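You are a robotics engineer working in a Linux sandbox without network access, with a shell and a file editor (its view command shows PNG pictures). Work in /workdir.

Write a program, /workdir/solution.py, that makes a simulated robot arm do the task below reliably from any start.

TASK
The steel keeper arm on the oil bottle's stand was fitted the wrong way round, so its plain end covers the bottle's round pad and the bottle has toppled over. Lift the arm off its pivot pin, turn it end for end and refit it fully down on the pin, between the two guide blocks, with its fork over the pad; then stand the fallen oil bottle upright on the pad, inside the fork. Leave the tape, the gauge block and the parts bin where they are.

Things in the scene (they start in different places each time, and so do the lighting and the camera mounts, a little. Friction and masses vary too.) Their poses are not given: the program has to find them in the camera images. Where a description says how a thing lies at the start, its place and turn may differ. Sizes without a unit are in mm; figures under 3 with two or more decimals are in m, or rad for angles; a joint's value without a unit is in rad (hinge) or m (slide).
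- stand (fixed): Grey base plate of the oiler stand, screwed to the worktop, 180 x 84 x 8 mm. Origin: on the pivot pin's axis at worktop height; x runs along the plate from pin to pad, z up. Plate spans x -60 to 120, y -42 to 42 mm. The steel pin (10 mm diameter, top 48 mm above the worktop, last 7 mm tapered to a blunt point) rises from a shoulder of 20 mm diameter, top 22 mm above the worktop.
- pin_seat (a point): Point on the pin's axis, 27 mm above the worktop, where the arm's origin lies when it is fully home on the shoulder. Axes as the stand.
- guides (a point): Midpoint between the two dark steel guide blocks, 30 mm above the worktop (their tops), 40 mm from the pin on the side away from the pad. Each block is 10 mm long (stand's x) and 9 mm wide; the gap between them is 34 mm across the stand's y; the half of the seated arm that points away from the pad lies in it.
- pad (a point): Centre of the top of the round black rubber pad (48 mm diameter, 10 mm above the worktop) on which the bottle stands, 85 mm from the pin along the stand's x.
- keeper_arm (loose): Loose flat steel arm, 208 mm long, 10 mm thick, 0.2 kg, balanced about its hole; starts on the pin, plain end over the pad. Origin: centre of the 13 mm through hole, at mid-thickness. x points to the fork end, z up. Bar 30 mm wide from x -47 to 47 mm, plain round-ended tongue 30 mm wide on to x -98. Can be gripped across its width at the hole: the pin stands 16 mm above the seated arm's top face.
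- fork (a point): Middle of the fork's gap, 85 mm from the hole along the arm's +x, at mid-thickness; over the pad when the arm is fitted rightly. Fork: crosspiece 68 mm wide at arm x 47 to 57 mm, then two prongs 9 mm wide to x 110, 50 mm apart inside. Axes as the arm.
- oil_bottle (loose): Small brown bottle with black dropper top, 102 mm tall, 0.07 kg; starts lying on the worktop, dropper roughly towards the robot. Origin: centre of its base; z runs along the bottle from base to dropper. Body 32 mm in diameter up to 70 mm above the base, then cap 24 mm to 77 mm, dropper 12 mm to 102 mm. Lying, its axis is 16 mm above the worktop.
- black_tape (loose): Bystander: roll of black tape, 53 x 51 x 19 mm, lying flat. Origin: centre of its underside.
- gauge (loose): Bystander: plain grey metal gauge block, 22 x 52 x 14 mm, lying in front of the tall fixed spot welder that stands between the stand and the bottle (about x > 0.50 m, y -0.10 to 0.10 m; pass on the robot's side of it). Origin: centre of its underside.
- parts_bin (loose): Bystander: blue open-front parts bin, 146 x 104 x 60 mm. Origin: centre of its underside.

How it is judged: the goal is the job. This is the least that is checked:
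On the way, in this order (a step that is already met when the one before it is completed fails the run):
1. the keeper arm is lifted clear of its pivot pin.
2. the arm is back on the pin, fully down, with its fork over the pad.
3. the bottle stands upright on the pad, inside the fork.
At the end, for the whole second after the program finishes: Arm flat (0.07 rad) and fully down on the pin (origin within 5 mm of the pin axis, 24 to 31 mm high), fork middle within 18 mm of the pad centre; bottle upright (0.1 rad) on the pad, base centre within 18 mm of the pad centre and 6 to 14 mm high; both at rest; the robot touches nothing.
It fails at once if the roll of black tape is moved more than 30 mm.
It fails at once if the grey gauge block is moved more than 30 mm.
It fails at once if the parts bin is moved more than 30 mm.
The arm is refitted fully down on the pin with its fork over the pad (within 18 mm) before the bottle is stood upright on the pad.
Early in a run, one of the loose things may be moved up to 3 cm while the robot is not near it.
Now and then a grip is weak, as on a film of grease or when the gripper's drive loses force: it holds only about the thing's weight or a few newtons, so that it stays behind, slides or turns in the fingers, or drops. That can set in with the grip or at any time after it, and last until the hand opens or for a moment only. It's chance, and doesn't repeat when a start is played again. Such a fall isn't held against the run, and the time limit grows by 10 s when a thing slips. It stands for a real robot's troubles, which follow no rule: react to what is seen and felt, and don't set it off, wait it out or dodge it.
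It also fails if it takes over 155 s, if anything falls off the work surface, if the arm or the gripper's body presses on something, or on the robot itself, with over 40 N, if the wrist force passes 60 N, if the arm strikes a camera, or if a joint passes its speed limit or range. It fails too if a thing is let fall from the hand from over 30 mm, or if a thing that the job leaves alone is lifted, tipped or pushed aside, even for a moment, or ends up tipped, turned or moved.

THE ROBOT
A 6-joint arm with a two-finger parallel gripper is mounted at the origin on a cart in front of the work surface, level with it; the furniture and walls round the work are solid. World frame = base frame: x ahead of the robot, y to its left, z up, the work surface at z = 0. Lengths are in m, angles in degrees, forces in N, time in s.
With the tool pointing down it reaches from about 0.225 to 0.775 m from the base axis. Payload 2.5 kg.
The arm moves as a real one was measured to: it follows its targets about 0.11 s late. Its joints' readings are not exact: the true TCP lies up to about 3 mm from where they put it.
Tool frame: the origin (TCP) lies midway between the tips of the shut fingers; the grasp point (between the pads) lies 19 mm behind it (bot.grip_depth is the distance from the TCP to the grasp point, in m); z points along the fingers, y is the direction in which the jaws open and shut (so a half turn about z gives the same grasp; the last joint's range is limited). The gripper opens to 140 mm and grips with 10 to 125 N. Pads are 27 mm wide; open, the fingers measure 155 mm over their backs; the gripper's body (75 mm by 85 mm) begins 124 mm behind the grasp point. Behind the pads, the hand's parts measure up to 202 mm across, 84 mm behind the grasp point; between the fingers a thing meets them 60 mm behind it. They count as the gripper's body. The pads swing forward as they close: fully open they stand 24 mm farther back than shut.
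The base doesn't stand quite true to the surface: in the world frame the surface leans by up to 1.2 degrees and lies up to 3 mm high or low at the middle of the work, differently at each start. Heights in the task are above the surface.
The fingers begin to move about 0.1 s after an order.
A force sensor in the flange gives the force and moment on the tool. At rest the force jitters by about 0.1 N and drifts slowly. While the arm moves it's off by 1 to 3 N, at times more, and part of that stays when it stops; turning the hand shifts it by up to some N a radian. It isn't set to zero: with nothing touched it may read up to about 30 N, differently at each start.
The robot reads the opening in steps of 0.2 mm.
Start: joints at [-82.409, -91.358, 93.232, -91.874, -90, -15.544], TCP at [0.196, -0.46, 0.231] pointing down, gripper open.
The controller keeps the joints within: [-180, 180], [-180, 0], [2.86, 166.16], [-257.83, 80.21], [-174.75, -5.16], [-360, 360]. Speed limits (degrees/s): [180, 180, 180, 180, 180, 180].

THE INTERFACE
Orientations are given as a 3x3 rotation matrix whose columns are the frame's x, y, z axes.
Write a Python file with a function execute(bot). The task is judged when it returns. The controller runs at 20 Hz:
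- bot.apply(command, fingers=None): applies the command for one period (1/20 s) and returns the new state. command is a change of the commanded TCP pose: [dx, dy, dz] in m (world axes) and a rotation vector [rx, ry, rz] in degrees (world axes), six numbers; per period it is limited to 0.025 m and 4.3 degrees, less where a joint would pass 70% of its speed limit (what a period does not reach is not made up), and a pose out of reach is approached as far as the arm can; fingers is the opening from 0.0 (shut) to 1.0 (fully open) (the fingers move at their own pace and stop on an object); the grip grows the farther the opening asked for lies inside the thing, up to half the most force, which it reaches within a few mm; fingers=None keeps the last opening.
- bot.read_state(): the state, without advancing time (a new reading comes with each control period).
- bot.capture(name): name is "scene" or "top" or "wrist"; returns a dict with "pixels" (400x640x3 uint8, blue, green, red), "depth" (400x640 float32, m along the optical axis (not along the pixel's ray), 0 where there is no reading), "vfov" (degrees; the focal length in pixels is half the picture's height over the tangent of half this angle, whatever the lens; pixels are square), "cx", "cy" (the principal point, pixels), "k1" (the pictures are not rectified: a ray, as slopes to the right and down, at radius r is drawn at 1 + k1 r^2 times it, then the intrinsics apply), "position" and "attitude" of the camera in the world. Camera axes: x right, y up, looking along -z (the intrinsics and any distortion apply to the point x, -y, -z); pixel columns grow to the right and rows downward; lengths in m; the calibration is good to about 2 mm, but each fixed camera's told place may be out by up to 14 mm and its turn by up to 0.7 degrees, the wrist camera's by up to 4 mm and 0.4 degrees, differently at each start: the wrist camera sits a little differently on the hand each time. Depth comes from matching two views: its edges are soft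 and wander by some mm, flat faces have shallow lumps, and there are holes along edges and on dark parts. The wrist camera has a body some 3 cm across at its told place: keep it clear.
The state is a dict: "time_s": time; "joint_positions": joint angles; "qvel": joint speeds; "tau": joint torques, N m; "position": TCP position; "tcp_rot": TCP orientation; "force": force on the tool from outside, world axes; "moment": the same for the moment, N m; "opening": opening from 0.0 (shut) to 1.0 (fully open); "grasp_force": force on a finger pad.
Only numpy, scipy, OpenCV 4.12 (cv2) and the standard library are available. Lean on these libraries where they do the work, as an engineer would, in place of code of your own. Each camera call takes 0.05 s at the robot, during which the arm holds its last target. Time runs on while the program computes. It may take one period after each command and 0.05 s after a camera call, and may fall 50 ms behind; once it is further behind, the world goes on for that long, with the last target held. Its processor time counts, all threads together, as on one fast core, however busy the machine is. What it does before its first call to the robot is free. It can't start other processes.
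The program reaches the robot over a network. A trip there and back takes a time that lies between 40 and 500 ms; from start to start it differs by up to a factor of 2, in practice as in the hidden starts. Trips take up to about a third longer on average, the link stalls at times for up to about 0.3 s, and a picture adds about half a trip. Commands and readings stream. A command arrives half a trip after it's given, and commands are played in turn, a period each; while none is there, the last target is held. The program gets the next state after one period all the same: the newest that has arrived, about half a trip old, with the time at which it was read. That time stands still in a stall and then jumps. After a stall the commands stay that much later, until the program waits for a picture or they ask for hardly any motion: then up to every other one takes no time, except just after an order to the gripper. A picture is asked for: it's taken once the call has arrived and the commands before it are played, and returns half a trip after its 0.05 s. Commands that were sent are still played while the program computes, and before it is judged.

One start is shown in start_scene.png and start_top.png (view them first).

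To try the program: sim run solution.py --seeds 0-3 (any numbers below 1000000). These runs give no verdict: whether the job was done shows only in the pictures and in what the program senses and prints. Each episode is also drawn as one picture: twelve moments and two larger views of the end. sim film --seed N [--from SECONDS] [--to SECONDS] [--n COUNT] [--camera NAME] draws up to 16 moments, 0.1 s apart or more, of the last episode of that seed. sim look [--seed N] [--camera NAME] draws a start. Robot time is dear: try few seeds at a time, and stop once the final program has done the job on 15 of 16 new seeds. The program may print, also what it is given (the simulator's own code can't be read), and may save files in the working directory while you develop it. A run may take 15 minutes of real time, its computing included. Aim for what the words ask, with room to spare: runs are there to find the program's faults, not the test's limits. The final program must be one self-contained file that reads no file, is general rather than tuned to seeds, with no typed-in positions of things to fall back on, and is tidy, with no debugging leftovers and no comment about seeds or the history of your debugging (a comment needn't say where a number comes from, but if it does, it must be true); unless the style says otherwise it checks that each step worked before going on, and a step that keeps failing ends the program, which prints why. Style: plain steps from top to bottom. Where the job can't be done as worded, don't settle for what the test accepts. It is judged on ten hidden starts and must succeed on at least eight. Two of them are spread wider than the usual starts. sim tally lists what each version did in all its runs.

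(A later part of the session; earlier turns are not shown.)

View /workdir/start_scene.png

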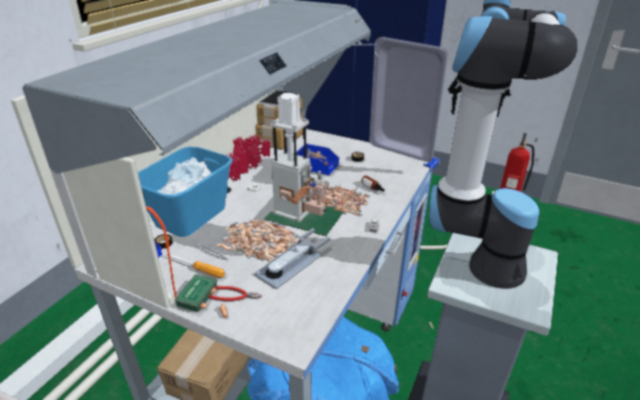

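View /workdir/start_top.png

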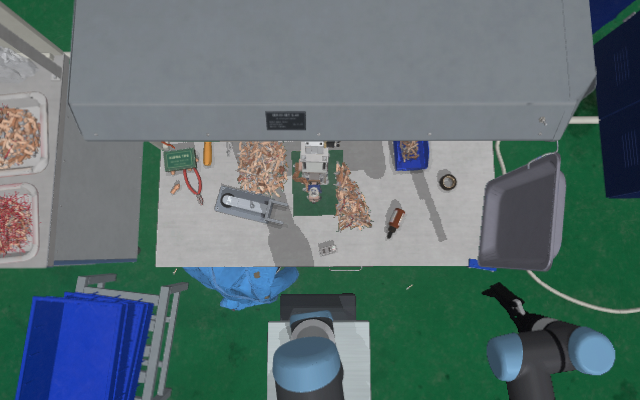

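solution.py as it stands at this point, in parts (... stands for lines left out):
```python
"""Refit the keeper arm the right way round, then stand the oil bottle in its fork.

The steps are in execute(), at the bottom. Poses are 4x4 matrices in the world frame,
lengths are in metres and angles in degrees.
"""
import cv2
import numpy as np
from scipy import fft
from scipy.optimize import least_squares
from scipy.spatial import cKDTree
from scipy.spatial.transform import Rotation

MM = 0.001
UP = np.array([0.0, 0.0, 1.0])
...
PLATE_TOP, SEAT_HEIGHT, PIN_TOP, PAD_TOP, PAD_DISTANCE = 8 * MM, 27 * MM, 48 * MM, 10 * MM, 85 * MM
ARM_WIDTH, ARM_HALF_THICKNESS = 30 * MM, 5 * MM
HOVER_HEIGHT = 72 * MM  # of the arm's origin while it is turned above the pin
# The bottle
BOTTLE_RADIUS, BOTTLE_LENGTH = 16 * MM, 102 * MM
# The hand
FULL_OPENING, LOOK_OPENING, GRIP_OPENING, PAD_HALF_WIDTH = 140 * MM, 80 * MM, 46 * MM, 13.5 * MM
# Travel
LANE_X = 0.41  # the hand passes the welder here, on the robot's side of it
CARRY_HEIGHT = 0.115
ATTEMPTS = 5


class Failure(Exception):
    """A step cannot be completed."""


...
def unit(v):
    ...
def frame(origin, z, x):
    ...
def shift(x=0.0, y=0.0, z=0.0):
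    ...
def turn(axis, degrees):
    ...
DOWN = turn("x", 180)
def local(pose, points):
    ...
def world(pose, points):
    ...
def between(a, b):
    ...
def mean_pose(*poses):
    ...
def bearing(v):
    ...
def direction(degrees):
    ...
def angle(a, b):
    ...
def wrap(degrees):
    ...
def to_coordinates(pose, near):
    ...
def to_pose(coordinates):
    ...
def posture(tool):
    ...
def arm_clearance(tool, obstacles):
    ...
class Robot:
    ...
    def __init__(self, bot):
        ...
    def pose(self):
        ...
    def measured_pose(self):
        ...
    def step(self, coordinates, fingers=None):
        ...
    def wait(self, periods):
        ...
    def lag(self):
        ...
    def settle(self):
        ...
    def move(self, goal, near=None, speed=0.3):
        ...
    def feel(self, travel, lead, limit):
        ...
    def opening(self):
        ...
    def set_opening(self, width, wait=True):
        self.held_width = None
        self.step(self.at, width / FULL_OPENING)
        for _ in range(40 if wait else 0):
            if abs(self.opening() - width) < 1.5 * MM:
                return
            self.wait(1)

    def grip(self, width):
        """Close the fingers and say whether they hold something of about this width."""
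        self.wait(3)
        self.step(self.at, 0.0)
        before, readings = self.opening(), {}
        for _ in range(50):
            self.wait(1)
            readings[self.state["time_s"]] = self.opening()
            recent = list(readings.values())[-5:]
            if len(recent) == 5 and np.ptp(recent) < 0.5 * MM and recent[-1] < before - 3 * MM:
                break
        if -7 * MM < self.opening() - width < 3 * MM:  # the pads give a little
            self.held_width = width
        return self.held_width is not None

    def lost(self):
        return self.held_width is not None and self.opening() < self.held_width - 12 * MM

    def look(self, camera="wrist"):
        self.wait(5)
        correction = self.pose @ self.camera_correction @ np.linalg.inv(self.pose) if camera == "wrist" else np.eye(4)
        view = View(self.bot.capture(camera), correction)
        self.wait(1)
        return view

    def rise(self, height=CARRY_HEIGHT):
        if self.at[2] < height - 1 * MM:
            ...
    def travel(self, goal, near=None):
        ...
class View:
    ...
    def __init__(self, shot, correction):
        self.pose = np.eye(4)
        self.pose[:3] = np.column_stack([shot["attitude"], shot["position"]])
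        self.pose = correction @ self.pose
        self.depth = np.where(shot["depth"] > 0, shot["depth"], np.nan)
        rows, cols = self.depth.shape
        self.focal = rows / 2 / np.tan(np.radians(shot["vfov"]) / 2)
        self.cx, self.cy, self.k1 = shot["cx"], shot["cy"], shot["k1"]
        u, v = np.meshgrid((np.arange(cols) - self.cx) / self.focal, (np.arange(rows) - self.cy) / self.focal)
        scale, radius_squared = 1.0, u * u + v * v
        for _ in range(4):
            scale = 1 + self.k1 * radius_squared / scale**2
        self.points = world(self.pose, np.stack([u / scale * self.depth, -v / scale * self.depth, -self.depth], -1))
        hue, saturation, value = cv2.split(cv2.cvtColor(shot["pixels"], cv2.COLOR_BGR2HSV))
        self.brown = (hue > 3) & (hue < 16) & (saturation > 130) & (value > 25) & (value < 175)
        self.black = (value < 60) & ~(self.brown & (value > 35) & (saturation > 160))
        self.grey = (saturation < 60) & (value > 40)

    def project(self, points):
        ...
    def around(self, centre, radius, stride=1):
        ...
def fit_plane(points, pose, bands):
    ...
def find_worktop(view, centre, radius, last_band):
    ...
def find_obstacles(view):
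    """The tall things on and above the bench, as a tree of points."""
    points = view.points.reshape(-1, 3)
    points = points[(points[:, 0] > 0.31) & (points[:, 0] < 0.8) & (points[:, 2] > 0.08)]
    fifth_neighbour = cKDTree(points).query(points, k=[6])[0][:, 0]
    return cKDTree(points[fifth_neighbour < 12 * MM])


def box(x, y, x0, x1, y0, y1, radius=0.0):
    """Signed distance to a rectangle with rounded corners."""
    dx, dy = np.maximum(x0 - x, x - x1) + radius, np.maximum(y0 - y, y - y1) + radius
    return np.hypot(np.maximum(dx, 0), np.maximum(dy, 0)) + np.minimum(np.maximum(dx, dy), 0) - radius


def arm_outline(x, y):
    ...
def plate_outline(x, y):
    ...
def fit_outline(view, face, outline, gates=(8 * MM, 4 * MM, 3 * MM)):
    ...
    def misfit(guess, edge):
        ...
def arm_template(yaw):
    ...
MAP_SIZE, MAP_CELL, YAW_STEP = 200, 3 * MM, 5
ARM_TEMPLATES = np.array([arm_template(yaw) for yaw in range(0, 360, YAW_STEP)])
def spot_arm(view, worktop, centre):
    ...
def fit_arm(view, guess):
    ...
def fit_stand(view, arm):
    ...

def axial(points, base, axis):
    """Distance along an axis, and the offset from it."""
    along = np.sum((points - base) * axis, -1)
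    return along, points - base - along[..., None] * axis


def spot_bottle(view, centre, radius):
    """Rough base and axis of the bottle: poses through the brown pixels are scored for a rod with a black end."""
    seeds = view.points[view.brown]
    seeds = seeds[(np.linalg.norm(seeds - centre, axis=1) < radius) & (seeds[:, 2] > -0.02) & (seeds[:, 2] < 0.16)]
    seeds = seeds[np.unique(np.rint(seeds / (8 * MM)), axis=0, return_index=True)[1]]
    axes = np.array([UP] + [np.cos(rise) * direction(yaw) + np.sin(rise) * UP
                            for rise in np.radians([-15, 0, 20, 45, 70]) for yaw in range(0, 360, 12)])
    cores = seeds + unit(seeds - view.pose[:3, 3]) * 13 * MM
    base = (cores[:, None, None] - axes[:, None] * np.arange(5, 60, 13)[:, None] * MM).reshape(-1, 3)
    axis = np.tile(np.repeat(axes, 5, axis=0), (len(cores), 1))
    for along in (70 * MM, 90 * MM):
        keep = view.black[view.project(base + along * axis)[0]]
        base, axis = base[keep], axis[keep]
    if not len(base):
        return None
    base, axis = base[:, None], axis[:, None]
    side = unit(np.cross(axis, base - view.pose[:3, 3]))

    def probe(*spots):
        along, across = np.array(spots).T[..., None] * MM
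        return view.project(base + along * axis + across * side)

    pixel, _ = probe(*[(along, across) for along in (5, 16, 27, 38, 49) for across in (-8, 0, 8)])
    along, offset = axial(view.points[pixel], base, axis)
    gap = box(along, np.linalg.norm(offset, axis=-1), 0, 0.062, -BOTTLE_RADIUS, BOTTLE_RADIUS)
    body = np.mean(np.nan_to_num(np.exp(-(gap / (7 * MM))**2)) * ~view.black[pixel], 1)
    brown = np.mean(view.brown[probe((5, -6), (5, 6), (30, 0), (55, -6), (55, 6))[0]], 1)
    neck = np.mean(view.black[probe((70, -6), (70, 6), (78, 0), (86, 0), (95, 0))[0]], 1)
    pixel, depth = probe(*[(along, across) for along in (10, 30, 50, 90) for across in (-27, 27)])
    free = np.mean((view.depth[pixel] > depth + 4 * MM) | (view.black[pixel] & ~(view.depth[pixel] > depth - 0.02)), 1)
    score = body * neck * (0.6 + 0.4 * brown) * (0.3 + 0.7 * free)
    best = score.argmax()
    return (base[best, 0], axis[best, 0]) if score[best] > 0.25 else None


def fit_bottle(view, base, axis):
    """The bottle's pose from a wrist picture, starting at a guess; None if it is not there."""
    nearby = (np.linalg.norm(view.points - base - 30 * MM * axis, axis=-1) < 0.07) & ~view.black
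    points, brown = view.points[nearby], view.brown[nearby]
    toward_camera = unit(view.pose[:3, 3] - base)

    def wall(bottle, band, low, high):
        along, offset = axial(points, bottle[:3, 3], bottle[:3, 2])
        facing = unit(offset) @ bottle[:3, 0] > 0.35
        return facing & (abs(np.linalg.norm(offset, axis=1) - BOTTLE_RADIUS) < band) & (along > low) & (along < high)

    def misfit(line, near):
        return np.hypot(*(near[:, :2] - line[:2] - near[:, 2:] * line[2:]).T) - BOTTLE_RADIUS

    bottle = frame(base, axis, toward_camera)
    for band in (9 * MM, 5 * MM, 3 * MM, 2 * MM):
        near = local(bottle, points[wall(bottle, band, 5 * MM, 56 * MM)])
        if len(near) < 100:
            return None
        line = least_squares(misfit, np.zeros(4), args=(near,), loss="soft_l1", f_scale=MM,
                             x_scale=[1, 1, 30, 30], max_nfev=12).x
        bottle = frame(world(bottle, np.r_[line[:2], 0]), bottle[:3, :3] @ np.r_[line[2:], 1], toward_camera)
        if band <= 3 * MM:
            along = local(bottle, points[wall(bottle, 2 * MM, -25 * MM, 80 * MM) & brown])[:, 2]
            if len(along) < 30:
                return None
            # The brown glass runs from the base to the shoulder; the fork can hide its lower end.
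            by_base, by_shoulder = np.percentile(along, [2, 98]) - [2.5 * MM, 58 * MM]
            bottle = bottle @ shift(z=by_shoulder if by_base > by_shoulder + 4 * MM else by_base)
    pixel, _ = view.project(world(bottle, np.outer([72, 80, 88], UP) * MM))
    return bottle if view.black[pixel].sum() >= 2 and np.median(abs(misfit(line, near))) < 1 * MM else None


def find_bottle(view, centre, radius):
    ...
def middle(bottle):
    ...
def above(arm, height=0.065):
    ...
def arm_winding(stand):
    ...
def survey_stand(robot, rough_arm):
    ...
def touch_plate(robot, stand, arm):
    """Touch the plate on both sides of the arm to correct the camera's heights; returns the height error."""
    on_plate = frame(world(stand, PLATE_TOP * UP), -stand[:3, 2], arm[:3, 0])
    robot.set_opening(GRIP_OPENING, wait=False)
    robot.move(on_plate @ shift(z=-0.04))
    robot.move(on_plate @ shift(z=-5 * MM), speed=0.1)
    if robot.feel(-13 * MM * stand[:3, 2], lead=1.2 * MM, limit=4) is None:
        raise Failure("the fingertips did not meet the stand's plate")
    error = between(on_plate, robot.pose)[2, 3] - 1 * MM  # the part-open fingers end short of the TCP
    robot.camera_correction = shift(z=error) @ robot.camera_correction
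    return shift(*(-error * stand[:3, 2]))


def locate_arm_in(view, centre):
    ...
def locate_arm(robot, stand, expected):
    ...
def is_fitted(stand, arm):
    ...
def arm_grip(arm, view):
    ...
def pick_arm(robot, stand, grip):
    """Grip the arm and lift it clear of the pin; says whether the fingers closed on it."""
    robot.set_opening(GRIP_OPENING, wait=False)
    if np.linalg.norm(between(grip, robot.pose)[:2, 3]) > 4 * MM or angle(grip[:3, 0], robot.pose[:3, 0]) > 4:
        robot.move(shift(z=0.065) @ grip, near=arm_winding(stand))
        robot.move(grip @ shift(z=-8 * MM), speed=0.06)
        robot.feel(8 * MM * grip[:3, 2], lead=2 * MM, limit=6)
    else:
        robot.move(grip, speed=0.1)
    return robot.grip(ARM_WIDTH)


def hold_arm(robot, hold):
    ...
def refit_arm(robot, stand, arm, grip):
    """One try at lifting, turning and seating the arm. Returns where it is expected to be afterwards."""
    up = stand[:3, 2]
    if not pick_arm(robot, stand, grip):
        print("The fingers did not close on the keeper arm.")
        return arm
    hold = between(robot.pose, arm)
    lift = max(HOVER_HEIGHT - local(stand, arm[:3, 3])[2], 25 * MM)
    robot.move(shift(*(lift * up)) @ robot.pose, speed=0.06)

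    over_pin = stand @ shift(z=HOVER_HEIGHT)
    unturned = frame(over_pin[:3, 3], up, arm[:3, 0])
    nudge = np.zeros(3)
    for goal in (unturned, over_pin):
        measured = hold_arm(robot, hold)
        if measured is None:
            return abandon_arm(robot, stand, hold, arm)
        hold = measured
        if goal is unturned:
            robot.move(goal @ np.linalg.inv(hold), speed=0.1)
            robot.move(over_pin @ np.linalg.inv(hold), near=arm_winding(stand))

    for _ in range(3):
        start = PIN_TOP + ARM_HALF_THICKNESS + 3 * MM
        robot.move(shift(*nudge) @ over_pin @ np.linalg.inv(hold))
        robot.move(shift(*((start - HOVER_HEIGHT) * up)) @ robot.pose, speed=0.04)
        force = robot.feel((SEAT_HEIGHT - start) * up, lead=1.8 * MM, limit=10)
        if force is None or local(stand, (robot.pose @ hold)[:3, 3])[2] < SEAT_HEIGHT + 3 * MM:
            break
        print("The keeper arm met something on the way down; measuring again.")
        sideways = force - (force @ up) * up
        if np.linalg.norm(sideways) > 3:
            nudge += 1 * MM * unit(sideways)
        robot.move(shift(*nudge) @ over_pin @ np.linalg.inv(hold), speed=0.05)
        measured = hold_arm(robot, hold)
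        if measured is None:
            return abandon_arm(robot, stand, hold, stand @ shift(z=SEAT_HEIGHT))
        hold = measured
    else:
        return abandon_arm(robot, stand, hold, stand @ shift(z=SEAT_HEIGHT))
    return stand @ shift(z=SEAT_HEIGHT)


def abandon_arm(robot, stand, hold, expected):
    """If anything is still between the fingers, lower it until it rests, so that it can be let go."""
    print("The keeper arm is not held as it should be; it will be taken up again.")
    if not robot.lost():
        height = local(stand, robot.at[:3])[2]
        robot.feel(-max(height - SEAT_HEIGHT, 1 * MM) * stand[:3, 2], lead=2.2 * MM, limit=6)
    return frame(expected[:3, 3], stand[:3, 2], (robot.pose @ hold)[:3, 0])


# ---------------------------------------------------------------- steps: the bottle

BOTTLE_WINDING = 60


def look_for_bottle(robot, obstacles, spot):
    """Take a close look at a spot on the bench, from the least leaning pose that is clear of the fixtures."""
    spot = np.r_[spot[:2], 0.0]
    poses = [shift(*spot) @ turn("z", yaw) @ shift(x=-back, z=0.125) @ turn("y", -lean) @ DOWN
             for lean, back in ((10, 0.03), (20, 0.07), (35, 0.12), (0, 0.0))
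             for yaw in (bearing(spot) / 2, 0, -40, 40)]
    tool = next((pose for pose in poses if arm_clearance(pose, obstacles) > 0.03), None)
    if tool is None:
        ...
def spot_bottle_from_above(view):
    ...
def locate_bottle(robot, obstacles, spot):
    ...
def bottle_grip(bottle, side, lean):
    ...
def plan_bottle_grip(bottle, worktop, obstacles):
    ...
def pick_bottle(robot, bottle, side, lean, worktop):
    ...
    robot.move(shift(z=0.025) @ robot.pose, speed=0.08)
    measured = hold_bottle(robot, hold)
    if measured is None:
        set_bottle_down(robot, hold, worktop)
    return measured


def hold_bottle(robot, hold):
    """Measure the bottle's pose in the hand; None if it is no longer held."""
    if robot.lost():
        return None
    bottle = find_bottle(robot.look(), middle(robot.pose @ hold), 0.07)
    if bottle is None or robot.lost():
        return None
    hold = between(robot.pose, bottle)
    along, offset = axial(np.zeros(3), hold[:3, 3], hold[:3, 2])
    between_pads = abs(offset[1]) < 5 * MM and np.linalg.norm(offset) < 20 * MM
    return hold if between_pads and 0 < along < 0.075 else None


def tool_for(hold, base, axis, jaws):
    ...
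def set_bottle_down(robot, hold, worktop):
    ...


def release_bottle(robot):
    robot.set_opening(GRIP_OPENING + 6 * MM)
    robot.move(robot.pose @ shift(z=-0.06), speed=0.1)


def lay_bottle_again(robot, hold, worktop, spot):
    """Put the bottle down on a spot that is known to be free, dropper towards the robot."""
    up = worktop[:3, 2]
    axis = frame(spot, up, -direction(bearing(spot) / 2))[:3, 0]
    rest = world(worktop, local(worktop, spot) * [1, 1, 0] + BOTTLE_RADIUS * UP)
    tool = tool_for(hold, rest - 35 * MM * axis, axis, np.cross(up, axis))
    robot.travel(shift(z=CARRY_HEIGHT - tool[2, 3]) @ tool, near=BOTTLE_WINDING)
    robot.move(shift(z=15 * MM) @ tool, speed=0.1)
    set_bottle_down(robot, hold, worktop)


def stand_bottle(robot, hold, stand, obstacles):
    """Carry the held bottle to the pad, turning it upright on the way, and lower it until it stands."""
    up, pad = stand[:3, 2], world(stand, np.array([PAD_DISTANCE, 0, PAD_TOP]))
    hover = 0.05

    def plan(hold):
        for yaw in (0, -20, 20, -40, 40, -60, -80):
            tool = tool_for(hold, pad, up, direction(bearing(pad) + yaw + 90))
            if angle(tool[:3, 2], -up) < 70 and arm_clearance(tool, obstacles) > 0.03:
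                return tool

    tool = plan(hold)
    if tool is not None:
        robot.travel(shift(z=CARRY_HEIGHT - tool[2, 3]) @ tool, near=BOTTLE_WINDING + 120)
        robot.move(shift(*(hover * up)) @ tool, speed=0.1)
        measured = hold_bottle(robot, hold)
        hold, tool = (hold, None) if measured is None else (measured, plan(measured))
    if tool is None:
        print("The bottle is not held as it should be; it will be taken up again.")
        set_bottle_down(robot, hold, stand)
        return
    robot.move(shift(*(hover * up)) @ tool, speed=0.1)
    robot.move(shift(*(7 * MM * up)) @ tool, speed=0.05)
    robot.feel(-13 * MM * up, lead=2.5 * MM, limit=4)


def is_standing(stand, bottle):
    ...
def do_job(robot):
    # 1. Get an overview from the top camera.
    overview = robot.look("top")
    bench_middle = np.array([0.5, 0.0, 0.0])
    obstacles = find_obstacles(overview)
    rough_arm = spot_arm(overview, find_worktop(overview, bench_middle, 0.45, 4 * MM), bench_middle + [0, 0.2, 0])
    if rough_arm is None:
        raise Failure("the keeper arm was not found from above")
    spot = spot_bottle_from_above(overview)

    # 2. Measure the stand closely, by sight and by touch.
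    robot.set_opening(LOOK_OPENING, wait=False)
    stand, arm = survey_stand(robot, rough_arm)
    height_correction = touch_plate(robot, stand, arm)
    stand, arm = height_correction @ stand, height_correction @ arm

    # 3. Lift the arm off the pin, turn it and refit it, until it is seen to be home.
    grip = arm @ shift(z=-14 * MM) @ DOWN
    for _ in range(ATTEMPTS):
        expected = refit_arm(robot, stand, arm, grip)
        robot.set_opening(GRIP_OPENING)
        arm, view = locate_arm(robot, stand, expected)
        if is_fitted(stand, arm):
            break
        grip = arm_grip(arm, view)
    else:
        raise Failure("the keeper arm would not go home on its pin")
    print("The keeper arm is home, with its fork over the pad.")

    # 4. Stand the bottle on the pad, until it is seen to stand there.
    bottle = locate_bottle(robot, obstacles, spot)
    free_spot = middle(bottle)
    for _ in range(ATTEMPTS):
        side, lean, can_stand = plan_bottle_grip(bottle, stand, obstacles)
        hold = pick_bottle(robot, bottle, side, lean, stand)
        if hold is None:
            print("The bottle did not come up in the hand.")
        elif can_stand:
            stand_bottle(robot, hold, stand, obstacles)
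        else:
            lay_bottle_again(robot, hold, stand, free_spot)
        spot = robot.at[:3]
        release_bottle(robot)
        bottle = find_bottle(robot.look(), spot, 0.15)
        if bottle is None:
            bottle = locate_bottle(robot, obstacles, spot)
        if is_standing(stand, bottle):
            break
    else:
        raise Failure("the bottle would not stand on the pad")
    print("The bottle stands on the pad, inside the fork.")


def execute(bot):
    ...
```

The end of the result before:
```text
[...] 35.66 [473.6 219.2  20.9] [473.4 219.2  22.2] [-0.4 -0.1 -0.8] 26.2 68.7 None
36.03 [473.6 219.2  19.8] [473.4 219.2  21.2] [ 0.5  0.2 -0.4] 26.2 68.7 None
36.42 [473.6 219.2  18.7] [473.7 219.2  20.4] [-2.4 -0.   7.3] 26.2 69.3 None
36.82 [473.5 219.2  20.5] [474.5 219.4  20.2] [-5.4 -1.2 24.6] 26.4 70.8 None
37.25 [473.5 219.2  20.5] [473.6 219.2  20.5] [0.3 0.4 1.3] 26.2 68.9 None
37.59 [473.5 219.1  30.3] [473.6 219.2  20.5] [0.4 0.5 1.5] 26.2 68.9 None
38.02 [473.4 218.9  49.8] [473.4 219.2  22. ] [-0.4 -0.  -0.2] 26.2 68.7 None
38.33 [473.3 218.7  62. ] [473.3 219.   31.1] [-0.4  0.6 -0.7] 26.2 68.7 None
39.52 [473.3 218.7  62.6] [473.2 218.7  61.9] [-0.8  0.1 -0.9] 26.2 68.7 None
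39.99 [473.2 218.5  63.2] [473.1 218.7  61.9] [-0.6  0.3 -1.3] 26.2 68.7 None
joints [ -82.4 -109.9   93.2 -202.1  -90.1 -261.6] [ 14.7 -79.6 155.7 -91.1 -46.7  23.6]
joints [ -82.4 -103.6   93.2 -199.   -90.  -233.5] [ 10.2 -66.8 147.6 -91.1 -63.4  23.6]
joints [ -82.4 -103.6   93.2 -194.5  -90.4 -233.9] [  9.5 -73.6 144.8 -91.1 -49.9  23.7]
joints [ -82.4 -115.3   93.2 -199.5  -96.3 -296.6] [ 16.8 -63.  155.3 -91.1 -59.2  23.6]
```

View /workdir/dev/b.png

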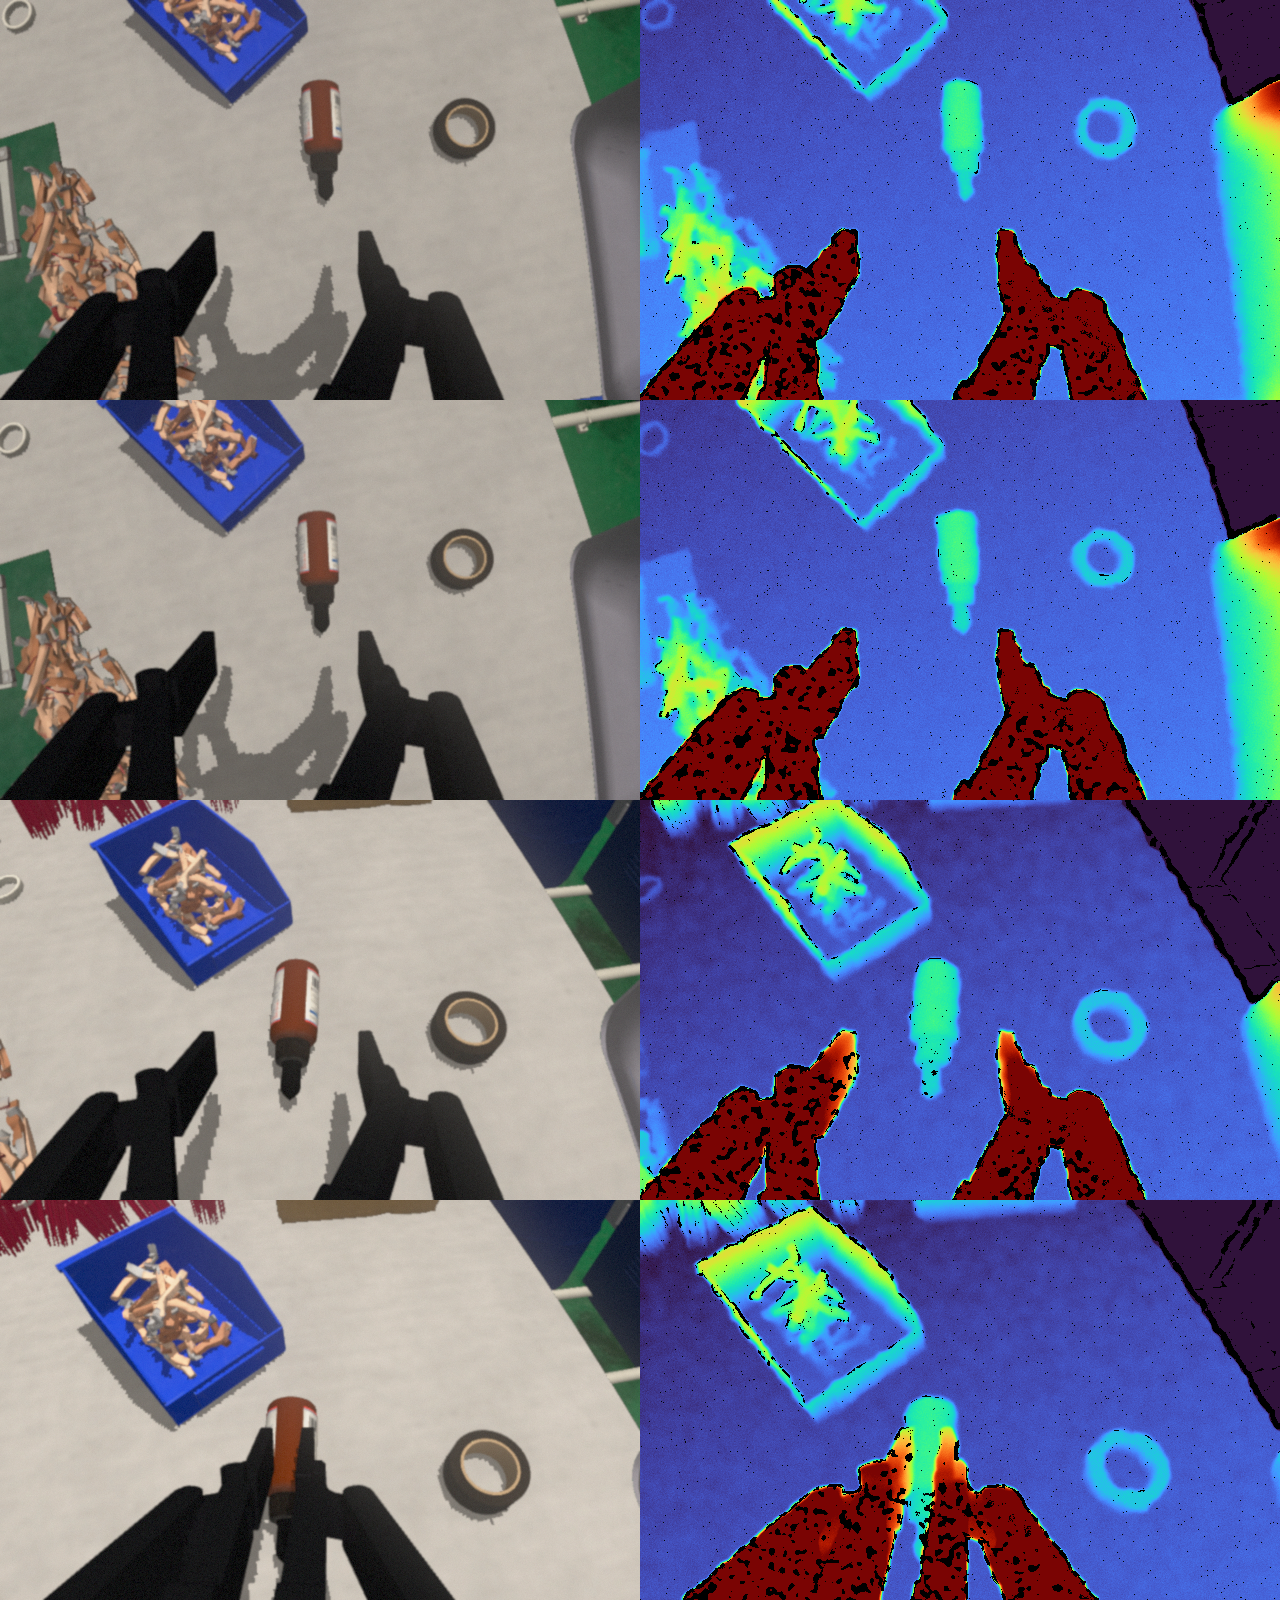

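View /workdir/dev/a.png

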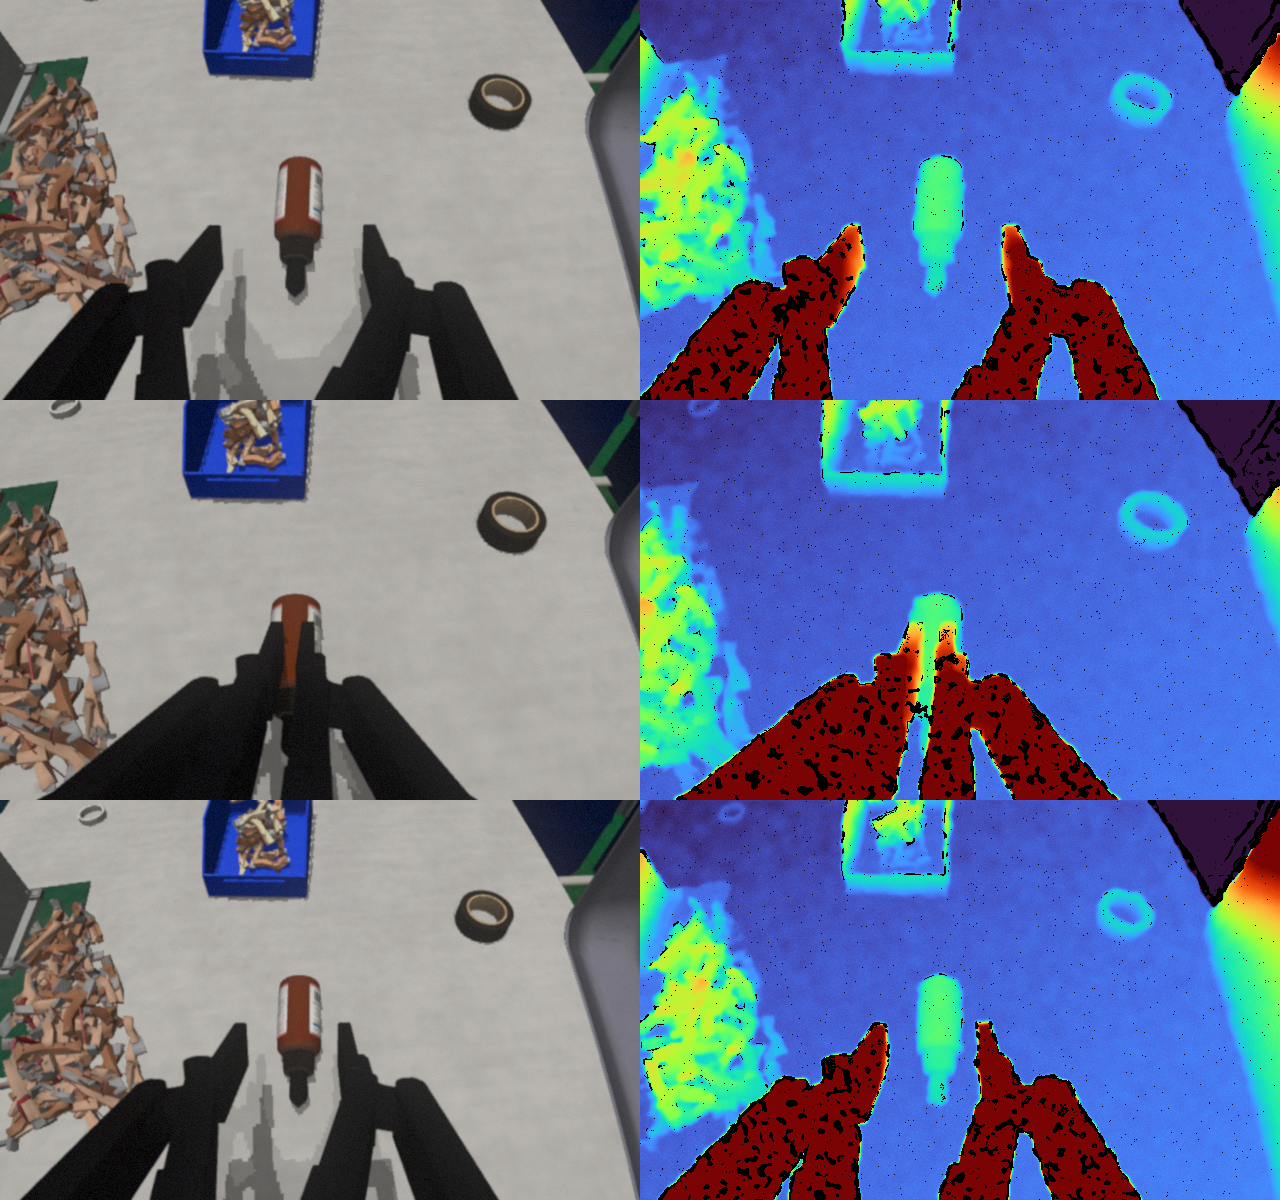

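```bash
cd /workdir; python3 - <<'E'
s=open('solution.py').read()
def rep(a,b):
    global s
    assert s.count(a)==1,(a,s.count(a)); s=s.replace(a,b)
def cut(a,b,new):
    global s
    i=s.index(a);j=s.index(b,i); s=s[:i]+new+s[j:]
rep("import cv2\n","from collections import namedtuple\n\nimport cv2\n")
cut('    def grip(self','    def lost(','''    def grip(self, width):
        """Close the fingers and say whether they hold something of about this width. A weak grip is taken anew."""
        self.wait(3)
        before = self.opening()
        for tries_left in (2, 1, 0):
            self.step(self.at, 0.0)
            readings = {}
            for _ in range(50):
                self.wait(1)
                readings[self.state["time_s"]] = self.opening()
                recent = list(readings.values())[-5:]
                if len(recent) == 5 and np.ptp(recent) < 0.5 * MM and recent[-1] < before - 3 * MM:
                    break
            if not -7 * MM < self.opening() - width < 3 * MM:  # the pads give a little
                return False
            if self.state["grasp_force"] > 20 or not tries_left:
                self.held_width = width
                return True
            print("The grip feels weak; gripping again.")
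            self.set_opening(before)

''')
rep("lead / 9","lead / 10")
rep('''        self.brown = (hue > 3) & (hue < 16) & (saturation > 130) & (value > 25) & (value < 175)
        self.black = (value < 60) & ~(self.brown & (value > 35) & (saturation > 160))
''','''        self.brown = (hue > 2) & (hue < 16) & (saturation > 115) & (value > 32) & (value < 185)
        self.black = (value < 50) & ~self.brown
        self.dark = (value < 105) & ~self.brown  # black plastic turns grey where it catches the light
''')
rep('''        keep = view.black[view.project(base + along * axis)[0]]
''','''        keep = on_neck(view, base + along * axis)
''')
cut('''    def probe(*spots)''','''    best = score.argmax()''','''    def probes(alongs, acrosses):
        along, across = np.array([(a, b) for a in alongs for b in acrosses]).T[..., None] * MM
        return base + along * axis + across * side

    pixel, _ = view.project(probes((5, 16, 27, 38, 49), (-8, 0, 8)))
    along, offset = axial(view.points[pixel], base, axis)
    gap = box(along, np.linalg.norm(offset, axis=-1), 0, 0.062, -BOTTLE_RADIUS, BOTTLE_RADIUS)
    body = np.mean(np.nan_to_num(np.exp(-(gap / (7 * MM))**2)) * ~view.black[pixel], 1)
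    brown = np.mean(view.brown[view.project(probes((5, 54), (-7, 0, 7)))[0]], 1)
    neck = np.mean(on_neck(view, probes((66, 72, 80, 88, 95), (-2, 2))), 1)
    pixel, depth = view.project(probes((10, 30, 50, 90), (-27, 27)))
    behind = view.depth[pixel] - depth
    free = np.mean((behind > 4 * MM) | (view.dark[pixel] & ~(behind > -0.02)), 1)  # clear, or hidden by the hand
    score = body * neck * (0.5 + 0.5 * brown) * (0.3 + 0.7 * free)
''')
rep('''def spot_bottle(view''','''def on_neck(view, points):
    """Whether points look like the cap or the dropper: dark, and not seen to be empty space."""
    pixel, depth = view.project(points)
    return view.dark[pixel] & ~(view.depth[pixel] > depth + 14 * MM)


def spot_bottle(view''')
rep('''    pixel, _ = view.project(world(bottle, np.outer([72, 80, 88], UP) * MM))
    return bottle if view.black[pixel].sum() >= 2 and''','''    neck = on_neck(view, world(bottle, np.outer([70, 78, 86], UP) * MM))
    return bottle if neck.sum() >= 2 and''')
rep('''def box(x, y''','''def find_free_spots(view, worktop):
    """Places on the bench with enough bare worktop round them to lay the bottle down and grip it again."""
    height = cv2.medianBlur(np.float32(np.nan_to_num(local(worktop, view.points)[..., 2])), 5)
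    taken = cKDTree(view.points[(abs(height) > 7 * MM) & (height < 0.3) & np.isfinite(view.depth)][:, :2])
    spots = np.mgrid[LANE_X:0.6:0.02, -0.44:0.45:0.02].reshape(2, -1).T
    room = taken.query(spots)[0]
    return spots[room >= min(0.085, room.max())]


def find_clutter(view, tool, bottle, worktop):
    """The points near the bottle that stand above the worktop, other than the bottle's own and the hand's."""
    along, offset = axial(view.points, bottle[:3, 3], bottle[:3, 2])
    own = (np.linalg.norm(offset, axis=-1) < BOTTLE_RADIUS + 2 * MM) & (along > -3 * MM) & (along < BOTTLE_LENGTH)
    height = local(worktop, view.points)[..., 2]
    in_tool = local(tool, view.points)
    hand = (abs(in_tool[..., 0]) < 0.025) & (in_tool[..., 2] < 5 * MM) & (height > 0.04)
    hidden = cv2.dilate(np.uint8((own & (height > 8 * MM)) | hand), np.ones((13, 13))) > 0
    points = view.points[(height > 8 * MM) & ~hidden]
    return points[np.linalg.norm(points - middle(bottle), axis=1) < 0.17]


def box(x, y''')
rep("lead=1.2 * MM, limit=4","lead=1.4 * MM, limit=4")
cut("    over_pin = stand @","def abandon_arm",'''    measured = hold_arm(robot, hold)
    if measured is None:
        return abandon_arm(robot, stand, hold, arm)
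    hold = measured

    over_pin, seat = stand @ shift(z=HOVER_HEIGHT), stand @ shift(z=SEAT_HEIGHT)
    robot.move(frame(over_pin[:3, 3], up, arm[:3, 0]) @ np.linalg.inv(hold), speed=0.1)
    robot.move(over_pin @ np.linalg.inv(hold), near=arm_winding(stand))

    nudge, start = np.zeros(3), PIN_TOP + ARM_HALF_THICKNESS + 2 * MM
    for _ in range(3):
        measured = hold_arm(robot, hold)
        if measured is None:
            break
        hold = measured
        robot.move(shift(*nudge) @ over_pin @ np.linalg.inv(hold))
        robot.move(shift(*((start - HOVER_HEIGHT) * up)) @ robot.pose, speed=0.04)
        force = robot.feel((SEAT_HEIGHT - start) * up, lead=2.2 * MM, limit=10)
        if force is None:
            return seat
        measured = hold_arm(robot, hold)
        if measured is None or is_fitted(stand, robot.pose @ measured):
            return seat
        print("The keeper arm met something on the way down; lining it up again.")
        hold, sideways = measured, force - (force @ up) * up
        if np.linalg.norm(sideways) > 4:
            nudge += 1 * MM * unit(sideways)
        robot.move(shift(*((HOVER_HEIGHT - local(stand, (robot.pose @ hold)[:3, 3])[2]) * up)) @ robot.pose, speed=0.05)
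    return abandon_arm(robot, stand, hold, seat)


''')
rep("speed=0.06)\n\n    measured = hold_arm","speed=0.06)\n    measured = hold_arm")
cut("BOTTLE_WINDING = 60","def hold_bottle",'''BOTTLE_WINDING = 60  # the heading about which the hand is wound, to keep the last joint in range
STANDING_LEANS = (45, 37, 30, 52)  # grips that allow the bottle to be stood up

# The hand comes from `side`, leaning towards the dropper by `lean`, moved along the bottle by `slide`.
Grip = namedtuple("Grip", "side lean slide opening crowded")


def look_for_bottle(robot, obstacles, spot):
    """Take a close look at a spot on the bench, from a pose that is clear of the fixtures."""
    spot = np.r_[spot[:2], 0.0]
    poses = [shift(*spot) @ turn("z", yaw) @ shift(x=-back, z=0.125) @ turn("y", -lean) @ DOWN
             for lean, back in ((10, 0.03), (20, 0.07), (35, 0.12), (0, 0.0))
             for yaw in (bearing(spot) / 2, 0, -40, 40)]
    tool = next((pose for pose in poses if arm_clearance(pose, obstacles) > 0.03), None)
    if tool is None:
        return None, None
    robot.set_opening(LOOK_OPENING, wait=False)
    robot.travel(tool, near=BOTTLE_WINDING)
    view = robot.look()
    return find_bottle(view, spot, 0.25), view


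def spot_bottle_from_above(view):
    guess = spot_bottle(view, BENCH_MIDDLE, 0.56)
    return None if guess is None else guess[0] + 35 * MM * guess[1]


def locate_bottle(robot, obstacles, spot):
    """Find the bottle near `spot`, or else anywhere with the top camera. Returns its pose and the picture."""
    for _ in range(3):
        if spot is not None:
            bottle, view = look_for_bottle(robot, obstacles, spot)
            if bottle is not None:
                return bottle, view
        out_of_view = np.r_[0.27, np.clip(robot.at[1], -0.2, 0.2), 0.16, 0, 0, BOTTLE_WINDING]
        robot.travel(to_pose(out_of_view), near=BOTTLE_WINDING)
        spot = spot_bottle_from_above(robot.look("top"))
    raise Failure("the bottle is nowhere to be seen")


def grip_pose(bottle, grip):
    """The tool pose for a grip. The pads reach 12.5 mm past the axis and end far enough up to stay above the fork."""
    along = 29 * MM + PAD_HALF_WIDTH * np.cos(np.radians(grip.lean)) + grip.slide
    past = 12.5 * MM - PAD_HALF_WIDTH * abs(np.sin(np.radians(grip.lean)))
    return (frame(bottle[:3, 3], bottle[:3, 2], grip.side) @ shift(-past, 0, along)
            @ turn("y", -90 - grip.lean) @ turn("z", 180))


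def is_reachable(tool, obstacles, margin):
    """Whether the arm is clear of the fixtures at a grip, on the way in to it and on the way up from it."""
    path = (tool, tool @ shift(z=-0.06), shift(z=CARRY_HEIGHT - tool[2, 3]) @ tool)
    return all(arm_clearance(pose, obstacles) > margin for pose in path)


def crowding(tool, opening, clutter):
    """How many clutter points lie where the open fingers and their links would go."""
    x, y, z = local(tool, clutter).T
    half_width = opening / 2 + np.where(z > -0.035, 11 * MM, 40 * MM)
    return np.count_nonzero((abs(x) < PAD_HALF_WIDTH + 4 * MM) & (abs(y) < half_width) & (z < 2 * MM))


def plan_bottle_grip(bottle, worktop, obstacles, clutter):
    """The first reachable grip with room for the fingers, or else the least crowded one."""
    up = worktop[:3, 2]
    if angle(bottle[:3, 2], up) < 40:
        ways = [(-direction(bearing(bottle[:3, 3]) + yaw), 45, 0.0) for yaw in (0, -30, 30, -60, 60, -90, 90)]
    else:
        ways = [(up, lean, 0.0) for lean in STANDING_LEANS]
        ways += [(up, lean, slide * MM) for slide in (0, 15, -15, -30) for lean in (0, 15, -20, -35)]
    crowded = []
    for margin in (0.035, 0.015):
        for way in ways:
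            tool = grip_pose(bottle, Grip(*way, None, None))
            if is_reachable(tool, obstacles, margin):
                for opening in (GRIP_OPENING, 39 * MM):
                    count = crowding(tool, opening, clutter)
                    if count < 10:
                        return Grip(*way, opening, False)
                    crowded.append((count, Grip(*way, opening, True)))
    if not crowded:
        raise Failure("the bottle lies out of safe reach")
    return min(crowded, key=lambda option: option[0])[1]


def pick_bottle(robot, bottle, grip, worktop):
    """Grip the bottle after a last look from close by, and lift it. Returns its pose in the hand, or None."""
    ready = grip_pose(bottle, grip) @ shift(z=-0.06)
    if not np.allclose(ready, robot.pose, atol=0.1) or np.linalg.norm(ready[:3, 3] - robot.at[:3]) > 0.04:
        robot.travel(shift(z=max(0.0, CARRY_HEIGHT - ready[2, 3])) @ ready, near=BOTTLE_WINDING)
    robot.move(ready)
    bottle = find_bottle(robot.look(), middle(bottle), 0.06)
    if bottle is None:
        return None
    tool = grip_pose(bottle, grip)
    if angle(tool[:3, 0], ready[:3, 0]) > 15:
        return None
    creep = 30 * MM if grip.crowded else 4 * MM
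    robot.set_opening(grip.opening, wait=False)
    robot.move(tool @ shift(z=-0.05))
    robot.move(tool @ shift(z=-creep), speed=0.06)
    robot.feel(creep * tool[:3, 2], lead=2.2 * MM, limit=6)
    if not robot.grip(2 * BOTTLE_RADIUS):
        return None
    hold = between(robot.pose, bottle)
    robot.move(shift(z=0.025) @ robot.pose, speed=0.08)
    measured = hold_bottle(robot, hold)
    if measured is None:
        set_bottle_down(robot, hold, worktop)
    return measured


''')
cut("def lay_bottle_again","def stand_bottle",'''def lay_bottle_again(robot, hold, worktop, obstacles, free_spots):
    """Lay the bottle on the nearest free spot, turned so that it can be gripped for standing up."""
    up = worktop[:3, 2]
    standing_grip = Grip(up, STANDING_LEANS[0], 0.0, GRIP_OPENING, False)
    for spot in sorted(free_spots, key=lambda spot: np.linalg.norm(spot - robot.at[:2])):
        rest = world(worktop, local(worktop, np.r_[spot, 0]) * [1, 1, 0] + BOTTLE_RADIUS * UP)
        for yaw in (0, 30, -30, 60, -60):
            axis = frame(rest, up, -direction(yaw))[:3, 0]
            bottle = frame(rest - 45 * MM * axis, axis, up)
            tool = tool_for(hold, bottle[:3, 3], axis, np.cross(up, axis))
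            if is_reachable(tool, obstacles, 0.03) and is_reachable(grip_pose(bottle, standing_grip), obstacles, 0.04):
                robot.travel(shift(z=CARRY_HEIGHT - tool[2, 3]) @ tool, near=BOTTLE_WINDING)
                robot.move(shift(z=8 * MM) @ tool, speed=0.1)
                robot.feel(-13 * MM * up, lead=2.5 * MM, limit=4)
                return
    set_bottle_down(robot, hold, worktop)


''')
rep('''            if angle(tool[:3, 2], -up) < 70 and arm_clearance(tool, obstacles) > 0.03:
''','''            tips = local(stand, world(tool, np.outer([-1, 1], [PAD_HALF_WIDTH, 0, 0])))[:, 2].min()
            above_fork = tips > SEAT_HEIGHT + ARM_HALF_THICKNESS
            if above_fork and angle(tool[:3, 2], -up) < 70 and is_reachable(tool, obstacles, 0.03):
''')
rep("robot.feel(-13 * MM * up, lead=2.5 * MM, limit=4)\n\n\ndef is_st","robot.feel(-13 * MM * up, lead=3.5 * MM, limit=4)\n\n\ndef is_st")
rep('''    bench_middle = np.array([0.5, 0.0, 0.0])
    obstacles = find_obstacles(overview)
    rough_arm = spot_arm(overview, find_worktop(overview, bench_middle, 0.45, 4 * MM), bench_middle + [0, 0.2, 0])
''','''    worktop = find_worktop(overview, BENCH_MIDDLE, 0.45, 4 * MM)
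    obstacles, free_spots = find_obstacles(overview), find_free_spots(overview, worktop)
    rough_arm = spot_arm(overview, worktop, BENCH_MIDDLE + [0, 0.2, 0])  # searches the half left of the welder
''')
rep("# Travel\n","# The workplace\nBENCH_MIDDLE = np.array([0.5, 0.0, 0.0])\n")
cut("    bottle = locate_bottle(robot, obstacles, spot)\n    free_spot","        if is_standing(",'''    bottle, view = locate_bottle(robot, obstacles, spot)
    for _ in range(ATTEMPTS):
        worktop = find_worktop(view, middle(bottle), 0.2, 2 * MM)
        grip = plan_bottle_grip(bottle, worktop, obstacles, find_clutter(view, robot.pose, bottle, worktop))
        hold = pick_bottle(robot, bottle, grip, worktop)
        if hold is None:
            print("The bottle did not come up in the hand.")
        elif grip.lean in STANDING_LEANS:
            stand_bottle(robot, hold, stand, obstacles)
        else:
            lay_bottle_again(robot, hold, worktop, obstacles, free_spots)
        spot = robot.at[:3]
        release_bottle(robot)
        view = robot.look()
        bottle = find_bottle(view, spot, 0.15)
        if bottle is None:
            bottle, view = locate_bottle(robot, obstacles, spot)
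''')
rep("ATTEMPTS = 5","ATTEMPTS = 6")
open('solution.py','w').write(s)
E
cat > dev/t5.py <<'E'
import sys,pickle,time,glob; sys.path.insert(0,'.')
from solution import *
np.set_printoptions(precision=1,suppress=True,linewidth=200)
for k in sys.argv[1:]:
  R=pickle.load(open(f'dev/r{k}.pkl','rb'));print('==',k)
  for i,(n,c,T,C,t) in list(enumerate(R['caps']))[:16]:
    t0=time.time()
    if n=='top':
      v=View(c,np.eye(4));w=find_worktop(v,BENCH_MIDDLE,.45,.004);ob=find_obstacles(v);fs=find_free_spots(v,w);g=spot_bottle(v,BENCH_MIDDLE,.56);print(i,'top',g and (g[0]*1e3,g[1]),len(fs),fs.min(0)*1e3,fs.max(0)*1e3,round(time.time()-t0,2));continue
    if i<6: continue
    v=View(c,T@C@np.linalg.inv(T)); b=find_bottle(v,T[:3,3]*[1,1,.3],.25)
    if b is None: print(i,None);continue
    t1=time.time();w=find_worktop(v,middle(b),.2,.002);cl=find_clutter(v,T,b,w)
    try: g=plan_bottle_grip(b,w,ob,cl)[1:]
    except Failure as e: g=e
    print(i,b[:3,3]*1e3,b[:3,2]*57.3,local(w,middle(b))[2].round(4),len(cl),g,round(t1-t0,2),round(time.time()-t1,2))
E
OMP_NUM_THREADS=1 python3 dev/t5.py 0 1 2 3 4
```

```text
== 0
0 top (array([ 521.2, -251.8,   13.8]), array([-0.9,  0.4,  0. ])) 21 [ 410. -420.] [ 510. -340.] 0.28
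6 [ 522.5 -265.6   17. ] [-54.5  17.7   0.4] 0.0172 12533 (45, 0.0, 0.046, False) 0.2 0.05
7 [ 520.6 -265.8   16.2] [-54.3  18.4   0.4] 0.017 11531 (45, 0.0, 0.046, False) 0.17 0.05
8 [ 522.1 -266.    40.7] [-54.3  18.2   0.5] 0.0415 11884 (45, 0.0, 0.046, False) 0.23 0.05
9 [537.1 267.3  66.5] [-0.1 -0.6 57.3] 0.0956 39503 (45, 0.0, 0.046, False) 0.22 0.05
10 [537.8 266.6  17.7] [-0.7  0.7 57.3] 0.0467 34566 (45, 0.0, 0.046, False) 0.16 0.05
11 [538.  267.   17.8] [-0.8  0.2 57.3] 0.0468 34321 (45, 0.0, 0.046, False) 0.16 0.05
12 [537.8 267.5  42. ] [-0.3 -0.6 57.3] 0.071 44222 (45, 0.0, 0.046, False) 0.18 0.05
13 [537.3 267.7  67.2] [ 0.2 -0.9 57.3] 0.0962 36952 (45, 0.0, 0.046, False) 0.15 0.05
14 [537.5 267.5  18. ] [-0.2 -1.  57.3] 0.047 34650 (45, 0.0, 0.046, False) 0.19 0.05
15 [537.4 266.4  18.5] [ 0.4  0.1 57.3] 0.0475 34972 (45, 0.0, 0.046, False) 0.15 0.05
== 1
0 top (array([ 484.6, -262.4,   22. ]), array([-1. ,  0.2,  0. ])) 20 [ 410. -440.] [530. 440.] 0.18
6 [ 501.2 -255.6   12.9] [-56.8   7.2  -0.9] 0.0169 13466 (45, 0.0, 0.046, False) 0.12 0.05
7 [ 500.8 -256.5   11.9] [-56.8   7.8  -1. ] 0.0167 16650 (45, 0.0, 0.046, False) 0.12 0.05
8 [ 501.4 -256.7   35.9] [-56.8   7.7  -0.7] 0.041 15194 (45, 0.0, 0.046, False) 0.17 0.05
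9 [430.1 336.9  58.3] [-1.  -0.1 57.3] 0.0952 24188 (45, 0.0, 0.046, False) 0.17 0.05
10 [430.6 337.6   9.7] [-1.4  0.1 57.3] 0.0468 18286 (45, 0.0, 0.046, False) 0.14 0.04
== 2
0 top (array([ 631.5, -266.8,   11.5]), array([-1. ,  0.2,  0. ])) 2 [ 510. -360.] [ 530. -360.] 0.19
6 None
7 [ 632.2 -262.1   14. ] [-55.6  13.8  -0.3] 0.0169 12449 (45, 0.0, 0.046, False) 0.42 0.05
8 [ 631.6 -262.9   12.8] [-55.4  14.5  -0.3] 0.0166 10488 (45, 0.0, 0.046, False) 0.3 0.05
9 [ 631.6 -262.5   36.8] [-55.6  13.7   0.5] 0.0411 16915 (45, 0.0, 0.046, False) 0.21 0.05
10 [508.5 294.5  63.9] [ 0.4 -1.  57.3] 0.0946 32291 (45, 0.0, 0.046, False) 0.21 0.05
11 [509.4 295.1  15.9] [ 0.6 -1.1 57.3] 0.0467 30579 (45, 0.0, 0.046, False) 0.21 0.05
== 3
0 top (array([ 510.7, -286. ,    9.5]), array([-1. ,  0.2,  0. ])) 4 [ 410. -380.] [410. 380.] 0.19
6 [ 540. -291.   21.] [-57.2   3.3   1.4] 0.017 6620 (45, 0.0, 0.046, False) 0.15 0.05
7 [ 540.1 -292.8   20.5] [-57.1   5.2   0.8] 0.0169 9945 (45, 0.0, 0.046, False) 0.17 0.05
8 [ 545.  -292.1   18.5] [-56.7  -3.1   7.4] 0.0193 10674 (45, 0.0, 0.046, False) 0.26 0.05
9 [ 539.8 -293.1   20.3] [-57.1   4.9   1.2] 0.0169 8394 (45, 0.0, 0.046, False) 0.15 0.05
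10 [ 539.9 -292.9   20.5] [-57.1   5.1   0.8] 0.0169 10593 (45, 0.0, 0.046, False) 0.16 0.05
11 [ 540.6 -292.4   44.9] [-57.1   4.3   0.6] 0.0413 10961 (45, 0.0, 0.046, False) 0.21 0.05
12 [552.9 292.5  62.7] [ 0.5  0.6 57.3] 0.0946 36682 (45, 0.0, 0.046, False) 0.2 0.05
13 [553.1 293.2  14.4] [ 1.3  0.  57.3] 0.047 36915 (45, 0.0, 0.046, False) 0.17 0.05
== 4
0 top (array([ 638.2, -303.1,    4.3]), array([-1. ,  0.2,  0. ])) 31 [ 410. -420.] [470. 400.] 0.21
6 [ 666.  -330.4   15.4] [-56.2  10.9   1.2] 0.0168 7244 (45, 0.0, 0.046, False) 0.33 0.05
7 top (array([ 664.2, -312.5,    1. ]), array([-1. ,  0.2,  0. ])) 37 [ 410. -420.] [ 490. -240.] 0.21
8 [ 667.4 -329.1   15.7] [-56.6   8.8   0.7] 0.0168 8659 (15, 0.015, 0.046, False) 0.29 0.13
9 [ 666.5 -330.5   14.9] [-56.4   9.9   0.5] 0.0167 11989 (15, 0.015, 0.046, False) 0.09 0.13
10 [ 668.1 -330.4   14.4] [-56.7   8.2   1.4] 0.0167 14356 the bottle lies out of safe reach 0.13 0.19
11 [ 667.2 -330.8   15.1] [-56.5   9.3   0.5] 0.0167 10708 (15, 0.015, 0.046, False) 0.12 0.16
12 [ 667.2 -331.1   14.8] [-56.5   9.8   0.7] 0.0167 12077 (15, 0.015, 0.046, False) 0.11 0.15
13 [ 668.4 -331.2   39. ] [-56.5   9.7   1. ] 0.0411 14703 (15, 0.015, 0.046, False) 0.11 0.12
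14 [436.9 224.9  61.9] [ 0.5  0.6 57.3] 0.0946 17811 (45, 0.0, 0.046, False) 0.3 0.05
15 None
```

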